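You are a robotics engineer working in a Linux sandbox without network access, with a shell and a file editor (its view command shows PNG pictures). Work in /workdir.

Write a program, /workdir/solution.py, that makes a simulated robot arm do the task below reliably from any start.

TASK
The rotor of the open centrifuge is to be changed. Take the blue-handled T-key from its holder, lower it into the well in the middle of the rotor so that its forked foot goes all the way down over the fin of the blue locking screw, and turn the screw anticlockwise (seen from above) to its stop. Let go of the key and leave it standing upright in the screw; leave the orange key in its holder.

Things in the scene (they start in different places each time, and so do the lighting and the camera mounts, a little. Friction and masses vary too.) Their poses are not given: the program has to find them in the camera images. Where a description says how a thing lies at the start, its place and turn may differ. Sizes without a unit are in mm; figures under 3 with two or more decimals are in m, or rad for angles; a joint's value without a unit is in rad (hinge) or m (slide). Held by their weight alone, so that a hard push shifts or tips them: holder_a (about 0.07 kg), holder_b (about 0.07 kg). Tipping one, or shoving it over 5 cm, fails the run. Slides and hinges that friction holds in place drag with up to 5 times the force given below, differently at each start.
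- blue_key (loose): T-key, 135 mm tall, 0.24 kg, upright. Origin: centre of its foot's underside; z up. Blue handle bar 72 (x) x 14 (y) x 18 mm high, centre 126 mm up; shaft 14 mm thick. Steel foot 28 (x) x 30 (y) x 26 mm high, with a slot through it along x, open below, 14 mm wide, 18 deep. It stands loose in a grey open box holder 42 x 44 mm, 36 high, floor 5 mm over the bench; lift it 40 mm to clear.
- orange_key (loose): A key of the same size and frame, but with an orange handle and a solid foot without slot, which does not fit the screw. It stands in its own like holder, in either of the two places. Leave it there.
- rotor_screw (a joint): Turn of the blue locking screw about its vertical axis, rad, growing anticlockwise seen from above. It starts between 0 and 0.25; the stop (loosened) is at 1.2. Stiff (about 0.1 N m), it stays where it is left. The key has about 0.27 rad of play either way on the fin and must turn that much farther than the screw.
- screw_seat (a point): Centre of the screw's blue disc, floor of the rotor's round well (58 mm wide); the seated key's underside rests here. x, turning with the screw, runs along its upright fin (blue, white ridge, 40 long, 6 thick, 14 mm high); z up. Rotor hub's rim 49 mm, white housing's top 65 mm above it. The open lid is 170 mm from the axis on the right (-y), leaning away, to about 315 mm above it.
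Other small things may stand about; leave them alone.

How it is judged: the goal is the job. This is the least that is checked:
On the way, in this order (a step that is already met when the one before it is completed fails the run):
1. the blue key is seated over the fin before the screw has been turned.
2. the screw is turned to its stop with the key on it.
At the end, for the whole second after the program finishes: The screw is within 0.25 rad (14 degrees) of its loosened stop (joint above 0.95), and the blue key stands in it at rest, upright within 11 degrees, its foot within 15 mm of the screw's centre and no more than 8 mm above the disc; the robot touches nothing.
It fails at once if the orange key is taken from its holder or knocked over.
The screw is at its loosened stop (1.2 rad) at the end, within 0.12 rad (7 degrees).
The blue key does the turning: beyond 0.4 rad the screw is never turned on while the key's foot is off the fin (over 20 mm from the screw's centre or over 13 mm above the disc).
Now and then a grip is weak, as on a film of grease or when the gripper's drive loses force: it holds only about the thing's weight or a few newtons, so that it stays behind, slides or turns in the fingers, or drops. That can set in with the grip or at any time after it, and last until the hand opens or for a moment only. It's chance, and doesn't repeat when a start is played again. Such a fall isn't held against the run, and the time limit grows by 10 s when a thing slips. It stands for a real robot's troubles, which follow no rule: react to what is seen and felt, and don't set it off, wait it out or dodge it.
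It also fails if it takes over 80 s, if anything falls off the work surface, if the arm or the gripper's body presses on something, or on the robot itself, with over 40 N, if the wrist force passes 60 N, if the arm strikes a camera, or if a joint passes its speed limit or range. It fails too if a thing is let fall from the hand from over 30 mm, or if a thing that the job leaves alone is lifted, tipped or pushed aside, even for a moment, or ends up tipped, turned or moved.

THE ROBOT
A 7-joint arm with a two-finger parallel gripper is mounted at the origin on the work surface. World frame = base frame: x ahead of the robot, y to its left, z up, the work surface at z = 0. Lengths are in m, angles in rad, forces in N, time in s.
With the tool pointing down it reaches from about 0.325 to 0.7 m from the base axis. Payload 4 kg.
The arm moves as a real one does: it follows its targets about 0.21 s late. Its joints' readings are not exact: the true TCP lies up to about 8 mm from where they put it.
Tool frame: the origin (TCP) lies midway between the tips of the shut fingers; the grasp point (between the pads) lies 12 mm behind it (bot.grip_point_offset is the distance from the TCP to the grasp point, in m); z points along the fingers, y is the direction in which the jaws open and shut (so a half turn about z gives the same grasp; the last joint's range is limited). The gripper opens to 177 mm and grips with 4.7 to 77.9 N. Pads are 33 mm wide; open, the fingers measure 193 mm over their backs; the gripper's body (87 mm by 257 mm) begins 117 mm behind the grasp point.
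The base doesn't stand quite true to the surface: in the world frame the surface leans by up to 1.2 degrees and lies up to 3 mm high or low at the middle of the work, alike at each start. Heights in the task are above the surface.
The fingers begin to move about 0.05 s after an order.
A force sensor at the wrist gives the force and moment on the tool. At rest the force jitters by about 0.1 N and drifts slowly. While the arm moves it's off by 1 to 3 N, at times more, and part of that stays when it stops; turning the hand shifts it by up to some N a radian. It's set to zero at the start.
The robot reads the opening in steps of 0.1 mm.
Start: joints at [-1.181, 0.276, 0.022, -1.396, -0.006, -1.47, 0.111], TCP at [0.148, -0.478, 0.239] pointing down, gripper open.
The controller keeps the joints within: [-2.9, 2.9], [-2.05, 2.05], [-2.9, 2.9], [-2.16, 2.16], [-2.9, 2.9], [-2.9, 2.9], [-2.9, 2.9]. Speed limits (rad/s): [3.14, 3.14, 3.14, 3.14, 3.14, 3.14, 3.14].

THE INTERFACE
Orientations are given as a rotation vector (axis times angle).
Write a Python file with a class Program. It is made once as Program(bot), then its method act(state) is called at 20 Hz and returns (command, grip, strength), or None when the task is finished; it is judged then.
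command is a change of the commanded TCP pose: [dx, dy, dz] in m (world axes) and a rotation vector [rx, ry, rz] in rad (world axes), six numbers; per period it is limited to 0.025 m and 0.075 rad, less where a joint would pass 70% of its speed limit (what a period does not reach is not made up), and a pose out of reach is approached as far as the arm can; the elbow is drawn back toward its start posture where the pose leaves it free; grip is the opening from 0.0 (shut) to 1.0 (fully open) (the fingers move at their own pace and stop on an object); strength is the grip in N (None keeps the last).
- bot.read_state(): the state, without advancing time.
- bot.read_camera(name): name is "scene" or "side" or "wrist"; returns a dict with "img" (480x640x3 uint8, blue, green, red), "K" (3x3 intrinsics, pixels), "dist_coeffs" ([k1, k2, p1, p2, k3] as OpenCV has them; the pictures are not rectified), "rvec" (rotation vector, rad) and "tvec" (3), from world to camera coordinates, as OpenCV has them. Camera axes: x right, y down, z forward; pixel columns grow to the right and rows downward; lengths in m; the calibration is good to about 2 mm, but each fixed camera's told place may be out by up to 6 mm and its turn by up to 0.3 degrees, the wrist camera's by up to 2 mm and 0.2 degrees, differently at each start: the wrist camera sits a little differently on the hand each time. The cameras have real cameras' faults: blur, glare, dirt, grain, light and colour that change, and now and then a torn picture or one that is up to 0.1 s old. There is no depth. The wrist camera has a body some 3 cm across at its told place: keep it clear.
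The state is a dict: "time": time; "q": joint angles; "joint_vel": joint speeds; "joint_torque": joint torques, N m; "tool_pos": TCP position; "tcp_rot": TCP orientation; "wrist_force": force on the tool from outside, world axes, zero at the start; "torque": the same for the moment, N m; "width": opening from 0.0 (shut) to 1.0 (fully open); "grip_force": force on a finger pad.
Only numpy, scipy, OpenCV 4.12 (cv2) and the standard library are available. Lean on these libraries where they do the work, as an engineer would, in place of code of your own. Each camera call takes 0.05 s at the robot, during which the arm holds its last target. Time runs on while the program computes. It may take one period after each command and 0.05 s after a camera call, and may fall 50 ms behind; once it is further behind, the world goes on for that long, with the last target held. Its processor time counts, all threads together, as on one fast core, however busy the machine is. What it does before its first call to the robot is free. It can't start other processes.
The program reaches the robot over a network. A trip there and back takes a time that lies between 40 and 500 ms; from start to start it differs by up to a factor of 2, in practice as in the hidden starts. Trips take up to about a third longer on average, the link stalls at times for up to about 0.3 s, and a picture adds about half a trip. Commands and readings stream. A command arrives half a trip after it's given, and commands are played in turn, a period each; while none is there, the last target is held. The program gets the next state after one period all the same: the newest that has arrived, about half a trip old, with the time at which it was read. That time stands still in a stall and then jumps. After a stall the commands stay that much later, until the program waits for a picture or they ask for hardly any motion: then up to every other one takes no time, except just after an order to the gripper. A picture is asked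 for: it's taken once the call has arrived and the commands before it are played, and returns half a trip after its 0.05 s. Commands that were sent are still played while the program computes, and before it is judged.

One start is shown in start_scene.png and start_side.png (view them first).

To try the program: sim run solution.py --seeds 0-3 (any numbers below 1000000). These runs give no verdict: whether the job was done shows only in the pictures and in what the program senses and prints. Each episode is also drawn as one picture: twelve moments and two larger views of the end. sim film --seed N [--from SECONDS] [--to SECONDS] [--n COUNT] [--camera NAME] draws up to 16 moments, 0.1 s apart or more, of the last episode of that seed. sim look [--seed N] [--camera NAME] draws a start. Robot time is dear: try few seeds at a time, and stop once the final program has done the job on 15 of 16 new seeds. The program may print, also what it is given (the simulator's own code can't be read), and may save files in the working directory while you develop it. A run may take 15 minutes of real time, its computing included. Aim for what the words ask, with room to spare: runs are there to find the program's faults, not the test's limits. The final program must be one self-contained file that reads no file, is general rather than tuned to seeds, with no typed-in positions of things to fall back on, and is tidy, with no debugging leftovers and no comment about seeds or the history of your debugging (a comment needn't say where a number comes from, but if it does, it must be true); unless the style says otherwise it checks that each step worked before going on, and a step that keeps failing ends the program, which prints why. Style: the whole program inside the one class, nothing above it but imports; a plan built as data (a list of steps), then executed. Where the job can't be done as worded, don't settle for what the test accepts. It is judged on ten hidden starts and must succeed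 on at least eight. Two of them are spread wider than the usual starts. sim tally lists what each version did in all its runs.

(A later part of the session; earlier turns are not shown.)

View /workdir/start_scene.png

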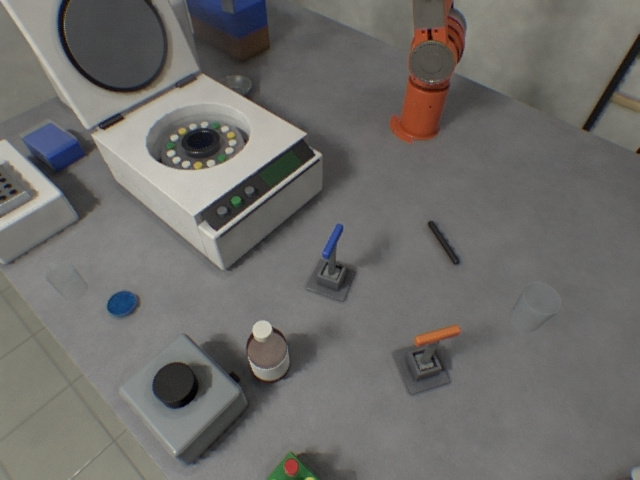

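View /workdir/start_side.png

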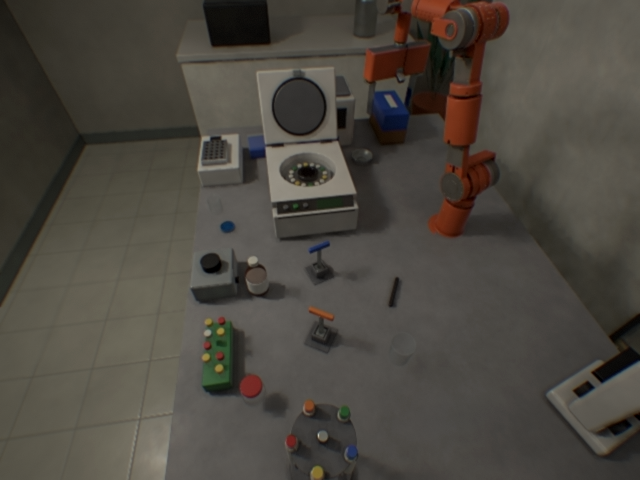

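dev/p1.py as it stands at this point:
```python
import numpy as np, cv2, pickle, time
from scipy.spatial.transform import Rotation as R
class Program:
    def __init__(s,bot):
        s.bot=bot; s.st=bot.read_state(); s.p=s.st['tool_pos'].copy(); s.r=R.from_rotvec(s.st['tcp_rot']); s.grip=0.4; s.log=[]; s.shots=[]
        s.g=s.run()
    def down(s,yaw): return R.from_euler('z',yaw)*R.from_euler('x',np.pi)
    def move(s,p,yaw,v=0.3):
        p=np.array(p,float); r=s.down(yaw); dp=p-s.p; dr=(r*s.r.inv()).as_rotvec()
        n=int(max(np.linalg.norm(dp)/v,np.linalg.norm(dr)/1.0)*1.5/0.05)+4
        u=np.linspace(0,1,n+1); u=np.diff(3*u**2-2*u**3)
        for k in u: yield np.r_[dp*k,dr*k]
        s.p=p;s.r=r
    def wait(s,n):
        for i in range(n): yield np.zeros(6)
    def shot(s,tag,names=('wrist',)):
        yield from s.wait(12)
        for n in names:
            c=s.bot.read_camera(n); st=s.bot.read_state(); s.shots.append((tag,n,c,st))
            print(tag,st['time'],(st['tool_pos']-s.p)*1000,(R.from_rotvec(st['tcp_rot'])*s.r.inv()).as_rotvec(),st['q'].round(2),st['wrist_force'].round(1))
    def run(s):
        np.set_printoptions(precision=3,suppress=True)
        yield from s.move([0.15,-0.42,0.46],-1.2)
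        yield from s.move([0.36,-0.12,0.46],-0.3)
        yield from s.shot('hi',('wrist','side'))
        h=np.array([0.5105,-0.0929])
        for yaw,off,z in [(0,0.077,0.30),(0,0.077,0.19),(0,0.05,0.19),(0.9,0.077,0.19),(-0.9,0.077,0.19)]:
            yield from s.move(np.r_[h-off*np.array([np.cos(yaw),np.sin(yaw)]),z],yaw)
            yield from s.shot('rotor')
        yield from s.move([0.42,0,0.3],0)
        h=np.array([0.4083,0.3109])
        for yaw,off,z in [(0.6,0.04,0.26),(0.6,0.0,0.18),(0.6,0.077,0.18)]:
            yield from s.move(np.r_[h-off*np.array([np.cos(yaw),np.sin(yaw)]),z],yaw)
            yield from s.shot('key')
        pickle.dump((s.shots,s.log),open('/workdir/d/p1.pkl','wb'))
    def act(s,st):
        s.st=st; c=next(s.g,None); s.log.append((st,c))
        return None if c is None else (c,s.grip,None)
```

```bash
cd /workdir; python3 - <<'E'
s=open('dev/p1.py').read()
s=s[:s.index('    def run(s)')]+'''    def lin(s,v,n,stop):
        v=np.array(v,float)
        for i in range(n):
            if stop(): break
            s.p=s.p+v[:3]; s.r=R.from_rotvec(v[3:])*s.r
            yield v
    def run(s):
        np.set_printoptions(precision=3,suppress=True)
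        s.F=50; s.grip=0.3
        o=np.array([0.003,0.0016,0])
        yield from s.move([0.15,-0.42,0.46],-1.2,0.4)
        yield from s.move([0.36,-0.12,0.46],-0.3,0.4)
        k=np.array([0.4097,0.3123,0])+o
        yield from s.move(k+[0,0,0.18],0.545,0.4)
        yield from s.move(k+[0,0,0.10],0.545)
        yield from s.shot('pre')
        s.grip=0
        yield from s.wait(12)
        yield from s.shot('closed')
        yield from s.move(k+[0,0,0.29],0.545)
        yield from s.shot('lifted',('wrist','scene'))
        h=np.array([0.5149,-0.0888,0])+o
        yield from s.move(h+[-0.06,0,0.28],0)
        yield from s.shot('hover')
        yield from s.move(h+[0,0,0.26],0)
        yield from s.move(h+[0,0,0.205],0)
        yield from s.shot('in')
        f0=s.st['wrist_force'][2]
        yield from s.lin([0,0,-0.0005,0,0,0],70,lambda:s.st['wrist_force'][2]-f0>5)
        yield from s.shot('touch')
        yield from s.lin([0,0,0.0005,0,0,0],70,lambda:s.st['wrist_force'][2]-f0<12)
        yield from s.shot('seated')
        yield from s.lin([0,0,0,0,0,0.02],55,lambda:abs(s.st['torque'][2])>0.9)
        yield from s.lin([0,0,0,0,0,0.007],80,lambda:abs(s.st['torque'][2])>0.9)
        yield from s.shot('stop')
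        yield from s.lin([0,0,0,0,0,-0.02],12,lambda:False)
        yield from s.wait(6)
        s.grip=0.3
        yield from s.shot('rel')
        yield from s.move(s.p+[0,0,0.08],s.r.as_euler('xyz')[2])
        yield from s.shot('end',('wrist','scene'))
        pickle.dump((s.shots,s.log),open('/workdir/d/p2.pkl','wb'))
    def act(s,st):
        s.st=st; c=next(s.g,None); s.log.append((st,c,s.p.copy(),s.r.as_euler('xyz')[2]))
        return None if c is None else (c,s.grip,s.F)
'''
open('dev/p2.py','w').write(s)
E
sim run dev/p2.py --seeds 0; python3 -c "
import cv2,numpy as np,pickle
from scipy.spatial.transform import Rotation as R
np.set_printoptions(precision=2,suppress=True,linewidth=200)
S,L=pickle.load(open('d/p2.pkl','rb'))
I=[s[2]['img'] for s in S]
cv2.imwrite('m.png',np.vstack([np.hstack(I[i:i+4]) for i in (0,4,8)]))
for st,c,p,y in L[120::3]: print('%.2f'%st['time'],'cmd z %.1f yaw %.3f'%(p[2]*1000,y),(st['tool_pos']*1000).round(1),'%.3f'%R.from_rotvec(st['tcp_rot']).as_euler('xyz')[2],st['wrist_force'],st['torque'],'%.1f %.1f'%(st['width']*177,st['grip_force']))"
```

View /workdir/m.png

```text
seed 0: ran (33.67 s)
  peaks (forces smoothed over 0.04 s; joint_speed as a share of its limit): {'wrist_N': 31.87, 'joint_speed': 0.26}
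  printed:
    pre 6.1917 [-3.467 -2.23  -0.298] [-0.003 -0.002 -0.004] [ 0.51  0.35  0.33 -1.68 -0.13 -1.13  0.33] [-5.9 -5.1 -0.2]
    closed 7.8 [-3.257 -0.569  0.201] [-0.001 -0.002 -0.003] [ 0.6   0.36  0.21 -1.66 -0.08 -1.13  0.29] [-5.9 -4.3 -0.3]
    lifted 9.8917 [-2.782 -1.382  0.862] [-0.001 -0.004 -0.004] [ 0.64  0.28  0.16 -1.24 -0.05 -1.62  0.25] [-6.1 -5.4 -2.6]
    lifted 10.2583 [-2.786 -1.408  1.088] [-0.001 -0.004 -0.004] [ 0.65  0.28  0.16 -1.24 -0.05 -1.62  0.25] [-6.1 -5.3 -2.5]
    hover 13.4583 [-1.357 -0.583  0.23 ] [-0.003 -0.002 -0.002] [ 0.04  0.22 -0.15 -1.37  0.03 -1.56 -0.1 ] [-5.9 -2.1 -2.5]
    in 15.4 [-2.741 -1.353 -0.873] [-0.003  0.    -0.004] [-0.02  0.35 -0.06 -1.39  0.02 -1.4  -0.08] [-5.5 -2.6 -2.6]
    touch 19.8583 [-1.726 -1.727  5.076] [-0.004 -0.005 -0.003] [-0.07  0.35 -0.   -1.46 -0.   -1.32 -0.06] [-10.8   0.4  30.9]
    seated 21.8667 [-2.802 -1.339  0.163] [-0.003 -0.002 -0.004] [-0.07  0.35  0.01 -1.45 -0.01 -1.34 -0.06] [-5.1 -2.1 -2.7]
    stop 28.3 [-2.85  -2.408  0.125] [ 0.    -0.003 -0.005] [-0.13  0.33  0.08 -1.47 -0.03 -1.34 -1.49] [-5.3 -8.7 -5.2]
    rel 30.15 [-2.057 -0.678  0.864] [ 0.    -0.004 -0.001] [-0.09  0.34  0.03 -1.46 -0.01 -1.34 -1.27] [-4.8 -7.9  0.2]
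    end 31.8167 [-2.759 -1.313  0.108] [ 0.001 -0.003 -0.004] [-0.1   0.32  0.05 -1.28 -0.01 -1.54 -1.26] [-4.7 -7.9  0.1]
    end 32.2667 [-2.714 -1.347  0.261] [ 0.001 -0.003 -0.004] [-0.1   0.32  0.05 -1.28 -0.01 -1.54 -1.26] [-4.8 -8.   0.1]
seed 0 drawn, picture: /workdir/pics/film_3_0.png
1 run
6.26 cmd z 100.0 yaw 0.545 [409.4 311.9  99.9] 0.541 [-5.97 -5.14 -0.27] [-0.16  0.19  0.06] 53.1 0.0
6.44 cmd z 100.0 yaw 0.545 [409.8 312.3 100.1] 0.541 [-5.88 -4.88 -0.24] [-0.15  0.2   0.07] 53.1 0.0
6.57 cmd z 100.0 yaw 0.545 [409.9 312.4 100.2] 0.541 [-5.94 -5.13 -0.23] [-0.15  0.2   0.06] 36.2 0.0
6.73 cmd z 100.0 yaw 0.545 [409.8 313.2 100.3] 0.550 [-5.81 -5.37  0.31] [-0.22  0.18  0.07] 13.1 50.0
6.88 cmd z 100.0 yaw 0.545 [409.8 313.1 100.3] 0.547 [-6.12 -4.9  -0.09] [-0.12  0.22  0.06] 13.1 50.0
7.03 cmd z 100.0 yaw 0.545 [409.7 313.1 100.3] 0.545 [-5.96 -5.   -0.26] [-0.16  0.18  0.07] 13.1 50.0
7.17 cmd z 100.0 yaw 0.545 [409.7 313.1 100.3] 0.544 [-6.   -4.88 -0.22] [-0.19  0.14  0.07] 13.1 50.0
7.34 cmd z 100.0 yaw 0.545 [409.7 313.1 100.2] 0.543 [-5.7  -5.19 -0.35] [-0.23  0.1   0.07] 13.1 50.0
7.90 cmd z 100.0 yaw 0.545 [409.5 313.2 100.2] 0.542 [-6.08 -4.14 -0.32] [0.01 0.35 0.07] 13.1 50.0
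8.04 cmd z 100.0 yaw 0.545 [409.8 312.9 100.2] 0.542 [-6.1  -4.34 -0.52] [-0.    0.33  0.07] 13.1 50.0
8.18 cmd z 100.0 yaw 0.545 [410.  312.8 100.6] 0.541 [-5.9  -4.69 -3.22] [-0.12  0.23  0.06] 13.1 50.0
8.33 cmd z 100.0 yaw 0.545 [409.5 312.2 107.2] 0.541 [-6.06 -6.1  -3.41] [-0.13  0.26  0.07] 13.1 50.0
8.49 cmd z 100.0 yaw 0.545 [410.2 312.6 130.8] 0.541 [-6.31 -4.61 -2.72] [-0.14  0.2   0.07] 13.1 50.0
8.63 cmd z 100.0 yaw 0.545 [410.7 312.9 160.7] 0.541 [-5.69 -6.37 -3.93] [-0.15  0.21  0.06] 13.1 50.0
8.80 cmd z 100.0 yaw 0.545 [411.2 313.4 201.3] 0.541 [-5.26 -4.63 -2.95] [-0.14  0.2   0.06] 13.1 50.0
8.95 cmd z 290.0 yaw 0.545 [411.4 313.2 235.9] 0.540 [-7.51 -6.05 -2.92] [-0.16  0.21  0.07] 13.1 50.0
9.08 cmd z 290.0 yaw 0.545 [411.6 312.9 261.5] 0.540 [-6.9  -5.63 -1.47] [-0.15  0.22  0.06] 13.1 50.0
9.23 cmd z 290.0 yaw 0.545 [411.1 313.2 279.9] 0.541 [-6.2  -4.66 -2.24] [-0.13  0.22  0.07] 13.1 50.0
9.39 cmd z 290.0 yaw 0.545 [410.3 312.8 287.2] 0.541 [-6.29 -4.95 -2.47] [-0.15  0.21  0.07] 13.1 50.0
10.32 cmd z 290.0 yaw 0.545 [409.9 312.5 291.1] 0.541 [-6.   -5.39 -2.49] [-0.16  0.21  0.07] 13.1 50.0
10.46 cmd z 290.0 yaw 0.545 [409.9 312.5 291.1] 0.541 [-5.92 -5.23 -2.4 ] [-0.16  0.21  0.07] 13.1 50.0
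10.62 cmd z 290.0 yaw 0.545 [410.  312.4 290.7] 0.541 [-5.86 -5.16 -2.49] [-0.16  0.2   0.06] 13.1 50.0
10.77 cmd z 290.0 yaw 0.545 [410.8 310.4 290.6] 0.538 [-5.88 -4.31 -1.61] [-0.03  0.12  0.08] 13.1 50.0
10.91 cmd z 290.0 yaw 0.545 [411.2 300.7 289.1] 0.526 [-5.22 -4.68 -2.93] [-0.06  0.21  0.07] 13.1 50.0
11.06 cmd z 290.0 yaw 0.545 [413.6 281.5 289.1] 0.500 [-5.58 -3.93 -2.31] [-0.07  0.21  0.07] 13.1 50.0
11.22 cmd z 290.0 yaw 0.545 [417.1 253.5 288.9] 0.462 [-7.08 -3.49 -3.93] [-0.1   0.22  0.07] 13.1 50.0
11.35 cmd z 290.0 yaw 0.545 [420.5 225.  288.4] 0.423 [-6.61 -4.33 -2.27] [-0.09  0.22  0.07] 13.1 50.0
11.52 cmd z 290.0 yaw 0.545 [425.3 184.8 287.4] 0.368 [-6.15 -4.37 -3.63] [-0.1   0.21  0.06] 13.1 50.0
11.66 cmd z 290.0 yaw 0.545 [429.6 147.9 286.5] 0.318 [-5.67 -4.55 -1.79] [-0.1   0.21  0.06] 13.1 50.0
11.80 cmd z 290.0 yaw 0.545 [433.9 109.8 285.6] 0.266 [-6.21 -3.6  -2.29] [-0.1   0.19  0.05] 13.1 50.0
11.96 cmd z 290.0 yaw 0.545 [438.6  67.3 284.6] 0.208 [-4.46 -3.76 -3.59] [-0.11  0.18  0.06] 13.1 50.0
12.10 cmd z 290.0 yaw 0.545 [441.4  30.5 284.4] 0.158 [-5.61 -3.34 -2.93] [-0.13  0.19  0.05] 13.1 50.0
12.27 cmd z 290.0 yaw 0.545 [442.5  -8.9 282.5] 0.104 [-6.94 -2.46 -3.14] [-0.13  0.36  0.05] 13.1 50.0
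12.40 cmd z 290.0 yaw 0.545 [445.3 -36.6 281.8] 0.066 [-6.48 -2.29 -3.64] [-0.11  0.18  0.05] 13.1 50.0
12.56 cmd z 280.0 yaw 0.000 [448.  -63.4 281.2] 0.028 [-5.76 -1.78 -2.78] [-0.12  0.22  0.05] 13.1 50.0
12.68 cmd z 280.0 yaw 0.000 [450.9 -77.2 280.9] 0.010 [-5.7  -3.43 -2.71] [-0.14  0.17  0.05] 13.1 50.0
12.86 cmd z 280.0 yaw 0.000 [453.2 -87.1 280.5] -0.004 [-5.58 -3.04 -2.63] [-0.14  0.19  0.04] 13.1 50.0
13.02 cmd z 280.0 yaw 0.000 [454.5 -87.5 280.2] -0.004 [-5.05 -2.84 -2.58] [-0.08  0.18  0.04] 13.1 50.0
13.56 cmd z 280.0 yaw 0.000 [456.4 -88.2 280.5] -0.003 [-5.74 -2.25 -2.63] [-0.06  0.2   0.04] 13.1 50.0
13.71 cmd z 280.0 yaw 0.000 [455.7 -88.5 280.4] -0.004 [-5.49 -2.58 -2.72] [-0.07  0.19  0.04] 13.1 50.0
13.83 cmd z 280.0 yaw 0.000 [455.9 -88.5 280.3] -0.004 [-6.11 -2.51 -2.44] [-0.05  0.25  0.04] 13.1 50.0
13.99 cmd z 260.0 yaw 0.000 [466.2 -88.7 276.7] -0.004 [-6.83 -2.1  -1.3 ] [-0.05  0.28  0.04] 13.1 50.0
14.15 cmd z 260.0 yaw 0.000 [488.6 -88.8 269.3] -0.004 [-5.36 -1.38 -2.73] [-0.07  0.16  0.05] 13.1 50.0
14.30 cmd z 260.0 yaw 0.000 [507.9 -88.4 262.7] -0.003 [-4.1  -2.13 -2.36] [-0.07  0.    0.04] 13.1 50.0
14.46 cmd z 205.0 yaw 0.000 [515.2 -88.7 254. ] -0.004 [-5.15 -2.63 -1.1 ] [-0.07  0.16  0.04] 13.1 50.0
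14.60 cmd z 205.0 yaw 0.000 [517.2 -88.7 234.5] -0.004 [-5.26 -2.14 -2.61] [-0.06  0.18  0.04] 13.1 50.0
14.74 cmd z 205.0 yaw 0.000 [516.3 -88.4 216.6] -0.004 [-5.4  -2.76 -3.53] [-0.07  0.17  0.04] 13.1 50.0
14.90 cmd z 205.0 yaw 0.000 [515.4 -88.5 208.5] -0.004 [-5.5  -2.67 -3.05] [-0.07  0.18  0.04] 13.1 50.0
15.44 cmd z 204.0 yaw 0.000 [515.1 -88.6 204. ] -0.004 [-5.52 -2.59 -2.58] [-0.07  0.18  0.04] 13.1 50.0
15.61 cmd z 202.5 yaw 0.000 [515.1 -88.5 204.2] -0.004 [-5.27 -2.6  -2.58] [-0.07  0.18  0.05] 13.1 50.0
15.74 cmd z 201.0 yaw 0.000 [515.1 -88.6 204.7] -0.004 [-5.04 -2.31 -2.51] [-0.06  0.2   0.04] 13.1 50.0
15.89 cmd z 199.5 yaw 0.000 [515.2 -88.5 204.1] -0.004 [-5.28 -2.2  -2.65] [-0.05  0.19  0.04] 13.1 50.0
16.06 cmd z 198.0 yaw 0.000 [515.2 -88.5 202.8] -0.004 [-5.15 -2.35 -2.59] [-0.05  0.19  0.04] 13.1 50.0
16.21 cmd z 196.5 yaw 0.000 [515.2 -88.6 201.4] -0.004 [-5.37 -2.56 -2.71] [-0.06  0.19  0.04] 13.1 50.0
16.36 cmd z 195.0 yaw 0.000 [515.2 -88.5 199.9] -0.004 [-5.56 -2.6  -2.42] [-0.06  0.2   0.05] 13.1 50.0
16.49 cmd z 193.5 yaw 0.000 [515.2 -88.5 198.6] -0.004 [-5.2  -2.28 -2.69] [-0.06  0.18  0.04] 13.1 50.0
16.62 cmd z 192.0 yaw 0.000 [515.2 -88.6 197.3] -0.004 [-5.41 -2.19 -2.82] [-0.06  0.2   0.04] 13.1 50.0
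16.81 cmd z 190.5 yaw 0.000 [515.2 -88.6 196. ] -0.004 [-5.39 -2.19 -2.74] [-0.06  0.19  0.04] 13.1 50.0
16.93 cmd z 189.0 yaw 0.000 [515.2 -88.6 195. ] -0.004 [-5.   -2.65 -2.69] [-0.07  0.18  0.04] 13.1 50.0
17.09 cmd z 187.5 yaw 0.000 [515.2 -88.5 193.4] -0.004 [-5.24 -2.4  -2.02] [-0.06  0.19  0.04] 13.1 50.0
17.26 cmd z 186.0 yaw 0.000 [515.2 -88.5 191.9] -0.004 [-5.45 -2.57 -2.6 ] [-0.07  0.19  0.05] 13.1 50.0
17.41 cmd z 184.5 yaw 0.000 [515.2 -88.6 190.5] -0.004 [-5.29 -2.74 -2.84] [-0.07  0.19  0.05] 13.1 50.0
17.56 cmd z 183.0 yaw 0.000 [515.2 -88.5 189.1] -0.004 [-5.74 -2.62 -3.3 ] [-0.08  0.2   0.05] 13.1 50.0
17.69 cmd z 181.5 yaw 0.000 [515.3 -88.6 187.9] -0.004 [-5.84 -2.36 -2.92] [-0.06  0.2   0.05] 13.1 50.0
17.85 cmd z 180.0 yaw 0.000 [515.3 -88.6 186.5] -0.004 [-5.49 -1.9  -2.85] [-0.05  0.2   0.05] 13.1 50.0
17.99 cmd z 178.5 yaw 0.000 [515.3 -88.6 185.3] -0.004 [-5.39 -2.17 -2.4 ] [-0.06  0.19  0.04] 13.1 50.0
18.15 cmd z 177.0 yaw 0.000 [515.3 -88.6 183.4] -0.004 [-5.41 -2.34 -2.69] [-0.06  0.18  0.04] 13.1 50.0
18.31 cmd z 175.5 yaw 0.000 [515.2 -88.6 181.4] -0.004 [-5.28 -2.76 -2.54] [-0.07  0.18  0.04] 13.1 50.0
18.45 cmd z 174.0 yaw 0.000 [515.2 -88.6 179.8] -0.004 [-5.53 -2.6  -2.33] [-0.06  0.19  0.04] 13.1 50.0
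18.58 cmd z 172.5 yaw 0.000 [515.2 -88.6 178.4] -0.004 [-5.35 -2.37 -2.26] [-0.06  0.18  0.04] 13.1 50.0
18.76 cmd z 171.0 yaw 0.000 [515.2 -88.6 176.7] -0.004 [-5.8  -2.25  0.1 ] [0.   0.28 0.04] 13.1 50.0
18.90 cmd z 171.0 yaw 0.000 [515.4 -88.7 176.5] -0.004 [-7.01 -1.62  8.76] [0.36 0.89 0.06] 13.2 49.9
19.04 cmd z 171.0 yaw 0.000 [515.5 -88.8 176.3] -0.003 [-8.44 -1.2  16.89] [0.65 1.38 0.08] 13.2 49.9
19.20 cmd z 171.0 yaw 0.000 [515.8 -88.9 176.2] -0.003 [-10.06  -0.23  25.64] [0.95 1.92 0.11] 13.2 49.9
19.35 cmd z 171.0 yaw 0.000 [516.  -88.9 176.1] -0.003 [-11.06   0.1   28.87] [1.08 2.03 0.11] 13.2 49.9
19.95 cmd z 172.5 yaw 0.000 [516.2 -88.9 176.1] -0.003 [-10.92   0.33  30.83] [1.13 2.11 0.09] 13.2 49.9
20.07 cmd z 174.0 yaw 0.000 [516.2 -88.9 176.1] -0.003 [-10.85   0.4   30.8 ] [1.13 2.12 0.09] 13.2 49.9
20.24 cmd z 175.5 yaw 0.000 [516.2 -88.9 176.1] -0.003 [-10.86   0.31  30.04] [1.11 2.1  0.1 ] 13.2 49.9
20.41 cmd z 177.0 yaw 0.000 [516.2 -88.9 176.1] -0.003 [-10.88   0.18  27.53] [1.04 2.11 0.1 ] 13.2 49.9
20.53 cmd z 178.5 yaw 0.000 [516.1 -88.9 176.2] -0.003 [-9.69 -0.29 24.89] [0.94 1.78 0.09] 13.2 49.9
20.71 cmd z 180.0 yaw 0.000 [516.  -88.8 176.3] -0.003 [-7.62 -0.81 17.24] [0.64 1.09 0.08] 13.2 49.9
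20.82 cmd z 181.5 yaw 0.000 [515.9 -88.7 176.4] -0.003 [-6.5 -1.5 12.2] [0.42 0.63 0.05] 13.2 49.9
21.00 cmd z 181.5 yaw 0.000 [515.8 -88.6 176.5] -0.004 [-5.18 -2.02  4.54] [0.14 0.13 0.04] 13.2 49.9
21.14 cmd z 181.5 yaw 0.000 [515.6 -88.5 176.7] -0.004 [-4.69 -2.12 -2.36] [-0.06  0.09  0.04] 13.2 49.9
21.31 cmd z 181.5 yaw 0.000 [513.4 -88.4 178.4] -0.004 [-6.   -2.09 -2.92] [-0.05  0.22  0.05] 13.2 49.9
21.44 cmd z 181.5 yaw 0.000 [514.4 -88.5 180.2] -0.004 [-5.46 -2.01 -2.51] [-0.05  0.18  0.05] 13.2 49.9
21.98 cmd z 181.5 yaw 0.060 [515.1 -88.5 181.7] -0.004 [-5.32 -2.12 -2.75] [-0.05  0.18  0.04] 13.2 49.9
22.12 cmd z 181.5 yaw 0.120 [515.2 -88.5 181.7] -0.004 [-5.31 -2.16 -2.75] [-0.05  0.19  0.04] 13.2 49.9
22.15 cmd z 181.5 yaw 0.180 [515.2 -88.5 181.8] -0.004 [-5.39 -2.06 -2.83] [-0.05  0.19  0.04] 13.2 49.9
22.43 cmd z 181.5 yaw 0.240 [516.  -88.6 182.5] 0.048 [-5.37 -2.16 -2.59] [-0.06  0.19  0.04] 13.2 49.9
22.58 cmd z 181.5 yaw 0.300 [516.3 -88.6 182.8] 0.073 [-5.82 -2.76 -2.64] [-0.07  0.2   0.04] 13.2 49.9
22.73 cmd z 181.5 yaw 0.360 [516.1 -88.6 182.7] 0.113 [-5.89 -2.85 -2.37] [-0.08  0.2   0.05] 13.2 49.9
22.88 cmd z 181.5 yaw 0.420 [515.8 -88.6 182.5] 0.167 [-5.47 -2.55 -2.55] [-0.07  0.2   0.05] 13.2 49.9
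23.02 cmd z 181.5 yaw 0.480 [515.8 -88.1 182.5] 0.216 [-6.12 -2.78 -2.72] [0.12 0.15 0.05] 13.2 49.9
23.18 cmd z 181.5 yaw 0.540 [515.9 -87.6 182.5] 0.274 [-6.35 -2.24 -3.02] [ 0.27  0.14 -0.14] 13.2 50.0
23.34 cmd z 181.5 yaw 0.600 [515.9 -87.6 182.5] 0.337 [-5.44 -2.7  -2.48] [ 0.27  0.12 -0.13] 13.2 50.0
23.49 cmd z 181.5 yaw 0.660 [515.9 -87.6 182.5] 0.397 [-5.74 -2.5  -2.44] [ 0.27  0.13 -0.13] 13.2 50.0
23.64 cmd z 181.5 yaw 0.720 [515.8 -87.6 182.5] 0.457 [-6.12 -3.44 -2.67] [ 0.24  0.14 -0.12] 13.2 50.0
23.79 cmd z 181.5 yaw 0.780 [515.8 -87.6 182.5] 0.517 [-5.38 -3.36 -2.28] [ 0.25  0.13 -0.12] 13.2 50.0
23.93 cmd z 181.5 yaw 0.840 [515.8 -87.6 182.5] 0.570 [-5.44 -4.23 -2.7 ] [ 0.25  0.13 -0.12] 13.2 50.0
24.06 cmd z 181.5 yaw 0.900 [515.8 -87.6 182.5] 0.623 [-5.9  -4.17 -3.22] [ 0.24  0.12 -0.12] 13.2 50.0
24.06 cmd z 181.5 yaw 0.960 [515.8 -87.6 182.5] 0.623 [-5.9  -4.17 -3.22] [ 0.24  0.12 -0.12] 13.2 50.0
24.38 cmd z 181.5 yaw 1.020 [515.7 -87.6 182.5] 0.753 [-5.99 -4.95 -2.41] [ 0.23  0.13 -0.11] 13.2 50.0
24.52 cmd z 181.5 yaw 1.080 [515.7 -87.6 182.5] 0.800 [-5.92 -5.34 -2.22] [ 0.23  0.14 -0.12] 13.2 50.0
24.69 cmd z 181.5 yaw 1.114 [515.7 -87.6 182.5] 0.860 [-6.11 -4.97 -2.39] [ 0.23  0.17 -0.1 ] 13.2 50.0
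24.84 cmd z 181.5 yaw 1.135 [515.7 -87.6 182.5] 0.918 [-4.9  -5.69 -2.66] [ 0.21  0.16 -0.11] 13.2 50.0
24.99 cmd z 181.5 yaw 1.156 [515.6 -87.6 182.5] 0.977 [-5.44 -6.46 -2.52] [ 0.2   0.15 -0.11] 13.2 50.0
25.13 cmd z 181.5 yaw 1.177 [515.6 -87.6 182.5] 1.033 [-5.16 -6.27 -2.56] [ 0.2   0.14 -0.11] 13.2 50.0
25.28 cmd z 181.5 yaw 1.198 [515.6 -87.6 182.5] 1.081 [-4.93 -6.38 -1.66] [ 0.29  0.11 -0.11] 13.2 50.0
25.44 cmd z 181.5 yaw 1.219 [515.6 -87.6 182.4] 1.116 [-4.88 -5.79 -0.74] [ 0.37  0.14 -0.1 ] 13.2 50.0
25.59 cmd z 181.5 yaw 1.240 [515.5 -87.8 182.4] 1.141 [-4.38 -4.96 -0.78] [ 0.82  0.11 -0.09] 13.2 50.0
25.74 cmd z 181.5 yaw 1.261 [515.3 -88.1 182.3] 1.163 [-4.86 -4.04 -1.82] [ 0.98  0.11 -0.09] 13.2 50.0
25.88 cmd z 181.5 yaw 1.282 [514.8 -88.7 182.3] 1.183 [-5.25 -4.48 -2.66] [ 0.95  0.29 -0.09] 13.2 50.0
26.03 cmd z 181.5 yaw 1.303 [514.7 -88.8 182.3] 1.204 [-4.61 -4.95 -2.56] [ 0.84  0.15 -0.09] 13.2 50.0
26.18 cmd z 181.5 yaw 1.324 [514.6 -88.8 182.3] 1.225 [-4.64 -5.35 -2.67] [ 0.76  0.1  -0.09] 13.2 50.0
26.32 cmd z 181.5 yaw 1.345 [514.5 -89.1 182. ] 1.245 [-4.79 -5.92 -0.99] [ 0.58  0.15 -0.09] 13.2 50.0
26.48 cmd z 181.5 yaw 1.366 [514.3 -89.3 181.6] 1.267 [-4.5  -6.61 -0.17] [ 0.34  0.13 -0.09] 13.2 50.0
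26.63 cmd z 181.5 yaw 1.387 [514.5 -89.3 181.5] 1.287 [-5.69 -6.63 -0.03] [ 0.27  0.51 -0.24] 13.2 50.0
26.78 cmd z 181.5 yaw 1.408 [514.6 -89.3 181.5] 1.307 [-6.25 -7.46  0.4 ] [ 0.21  0.79 -0.46] 13.3 50.2
26.92 cmd z 181.5 yaw 1.429 [514.6 -89.3 181.5] 1.325 [-6.76 -7.08  0.29] [ 0.18  0.98 -0.67] 13.3 50.3
26.92 cmd z 181.5 yaw 1.450 [514.6 -89.3 181.5] 1.325 [-6.76 -7.08  0.29] [ 0.18  0.98 -0.67] 13.3 50.3
27.23 cmd z 181.5 yaw 1.450 [514.7 -89.6 181.5] 1.367 [-6.9  -6.06 -0.06] [ 0.54  1.17 -1.22] 13.5 51.0
27.38 cmd z 181.5 yaw 1.450 [514.7 -89.4 181.5] 1.388 [-6.97 -6.62 -0.49] [ 0.46  1.19 -1.49] 13.6 51.7
27.54 cmd z 181.5 yaw 1.450 [514.8 -89.5 181.5] 1.410 [-6.15 -6.09 -1.31] [ 0.53  0.96 -1.75] 13.9 52.5
27.68 cmd z 181.5 yaw 1.450 [514.9 -89.9 181.6] 1.429 [-5.29 -6.77 -3.62] [ 0.4   0.54 -1.86] 14.1 53.2
28.40 cmd z 181.5 yaw 1.390 [515.  -89.5 181.6] 1.445 [-5.26 -9.2  -5.31] [-0.39  0.55 -1.87] 14.3 53.5
28.42 cmd z 181.5 yaw 1.330 [515.  -89.5 181.6] 1.445 [-5.44 -9.15 -5.24] [-0.39  0.54 -1.88] 14.3 53.5
28.70 cmd z 181.5 yaw 1.270 [514.9 -89.2 181.6] 1.440 [-5.28 -9.8  -5.81] [-0.63  0.64 -1.8 ] 14.2 53.0
28.84 cmd z 181.5 yaw 1.210 [514.8 -89.1 181.6] 1.432 [ -5.9  -10.04  -6.3 ] [-0.74  0.74 -1.68] 14.1 52.5
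28.98 cmd z 181.5 yaw 1.210 [514.7 -89.1 181.6] 1.412 [ -6.05 -10.76  -6.18] [-0.92  0.92 -1.39] 13.9 51.4
29.16 cmd z 181.5 yaw 1.210 [514.6 -89.  181.6] 1.360 [ -6.52 -11.5   -5.51] [-1.09  1.14 -0.74] 13.5 50.1
29.28 cmd z 181.5 yaw 1.210 [514.6 -88.9 181.7] 1.317 [ -7.72 -11.16  -5.72] [-1.16  1.18 -0.26] 13.4 49.7
29.45 cmd z 181.5 yaw 1.210 [517.  -84.7 182.6] 1.263 [-4.67 -9.58 -2.18] [-0.53  0.1   0.08] 13.3 49.6
29.59 cmd z 181.5 yaw 1.210 [518.7 -82.4 182.8] 1.235 [-5.27 -8.15 -0.29] [-0.3   0.16  0.08] 18.8 0.0
29.76 cmd z 181.5 yaw 1.210 [516.5 -86.2 182.7] 1.216 [-4.75 -7.48  0.22] [-0.25  0.17  0.08] 48.1 0.0
30.34 cmd z 181.5 yaw 1.210 [515.7 -88.6 182.3] 1.207 [-4.46 -7.82 -0.07] [-0.25  0.16  0.08] 53.1 0.0
30.49 cmd z 181.5 yaw 1.210 [515.6 -88.6 182.3] 1.206 [-4.38 -7.74  0.04] [-0.24  0.16  0.08] 53.1 0.0
30.62 cmd z 181.5 yaw 1.210 [515.5 -88.6 182.3] 1.206 [-4.51 -8.19 -0.26] [-0.25  0.13  0.09] 53.1 0.0
30.77 cmd z 181.5 yaw 1.210 [513.5 -89.3 190.7] 1.204 [-5.12 -7.13 -1.28] [-0.24  0.15  0.09] 53.1 0.0
30.94 cmd z 261.5 yaw 1.210 [514.5 -89.3 216.8] 1.203 [-4.99 -8.75  1.24] [-0.25  0.16  0.09] 53.1 0.0
31.08 cmd z 261.5 yaw 1.210 [515.1 -88.7 240. ] 1.203 [-4.49 -7.92  0.96] [-0.23  0.16  0.09] 53.1 0.0
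31.23 cmd z 261.5 yaw 1.210 [515.  -88.8 253.8] 1.204 [-3.99 -7.95  0.34] [-0.27  0.15  0.08] 53.1 0.0
31.38 cmd z 261.5 yaw 1.210 [514.9 -88.6 259.2] 1.205 [-4.83 -7.76 -0.14] [-0.25  0.16  0.08] 53.1 0.0
```

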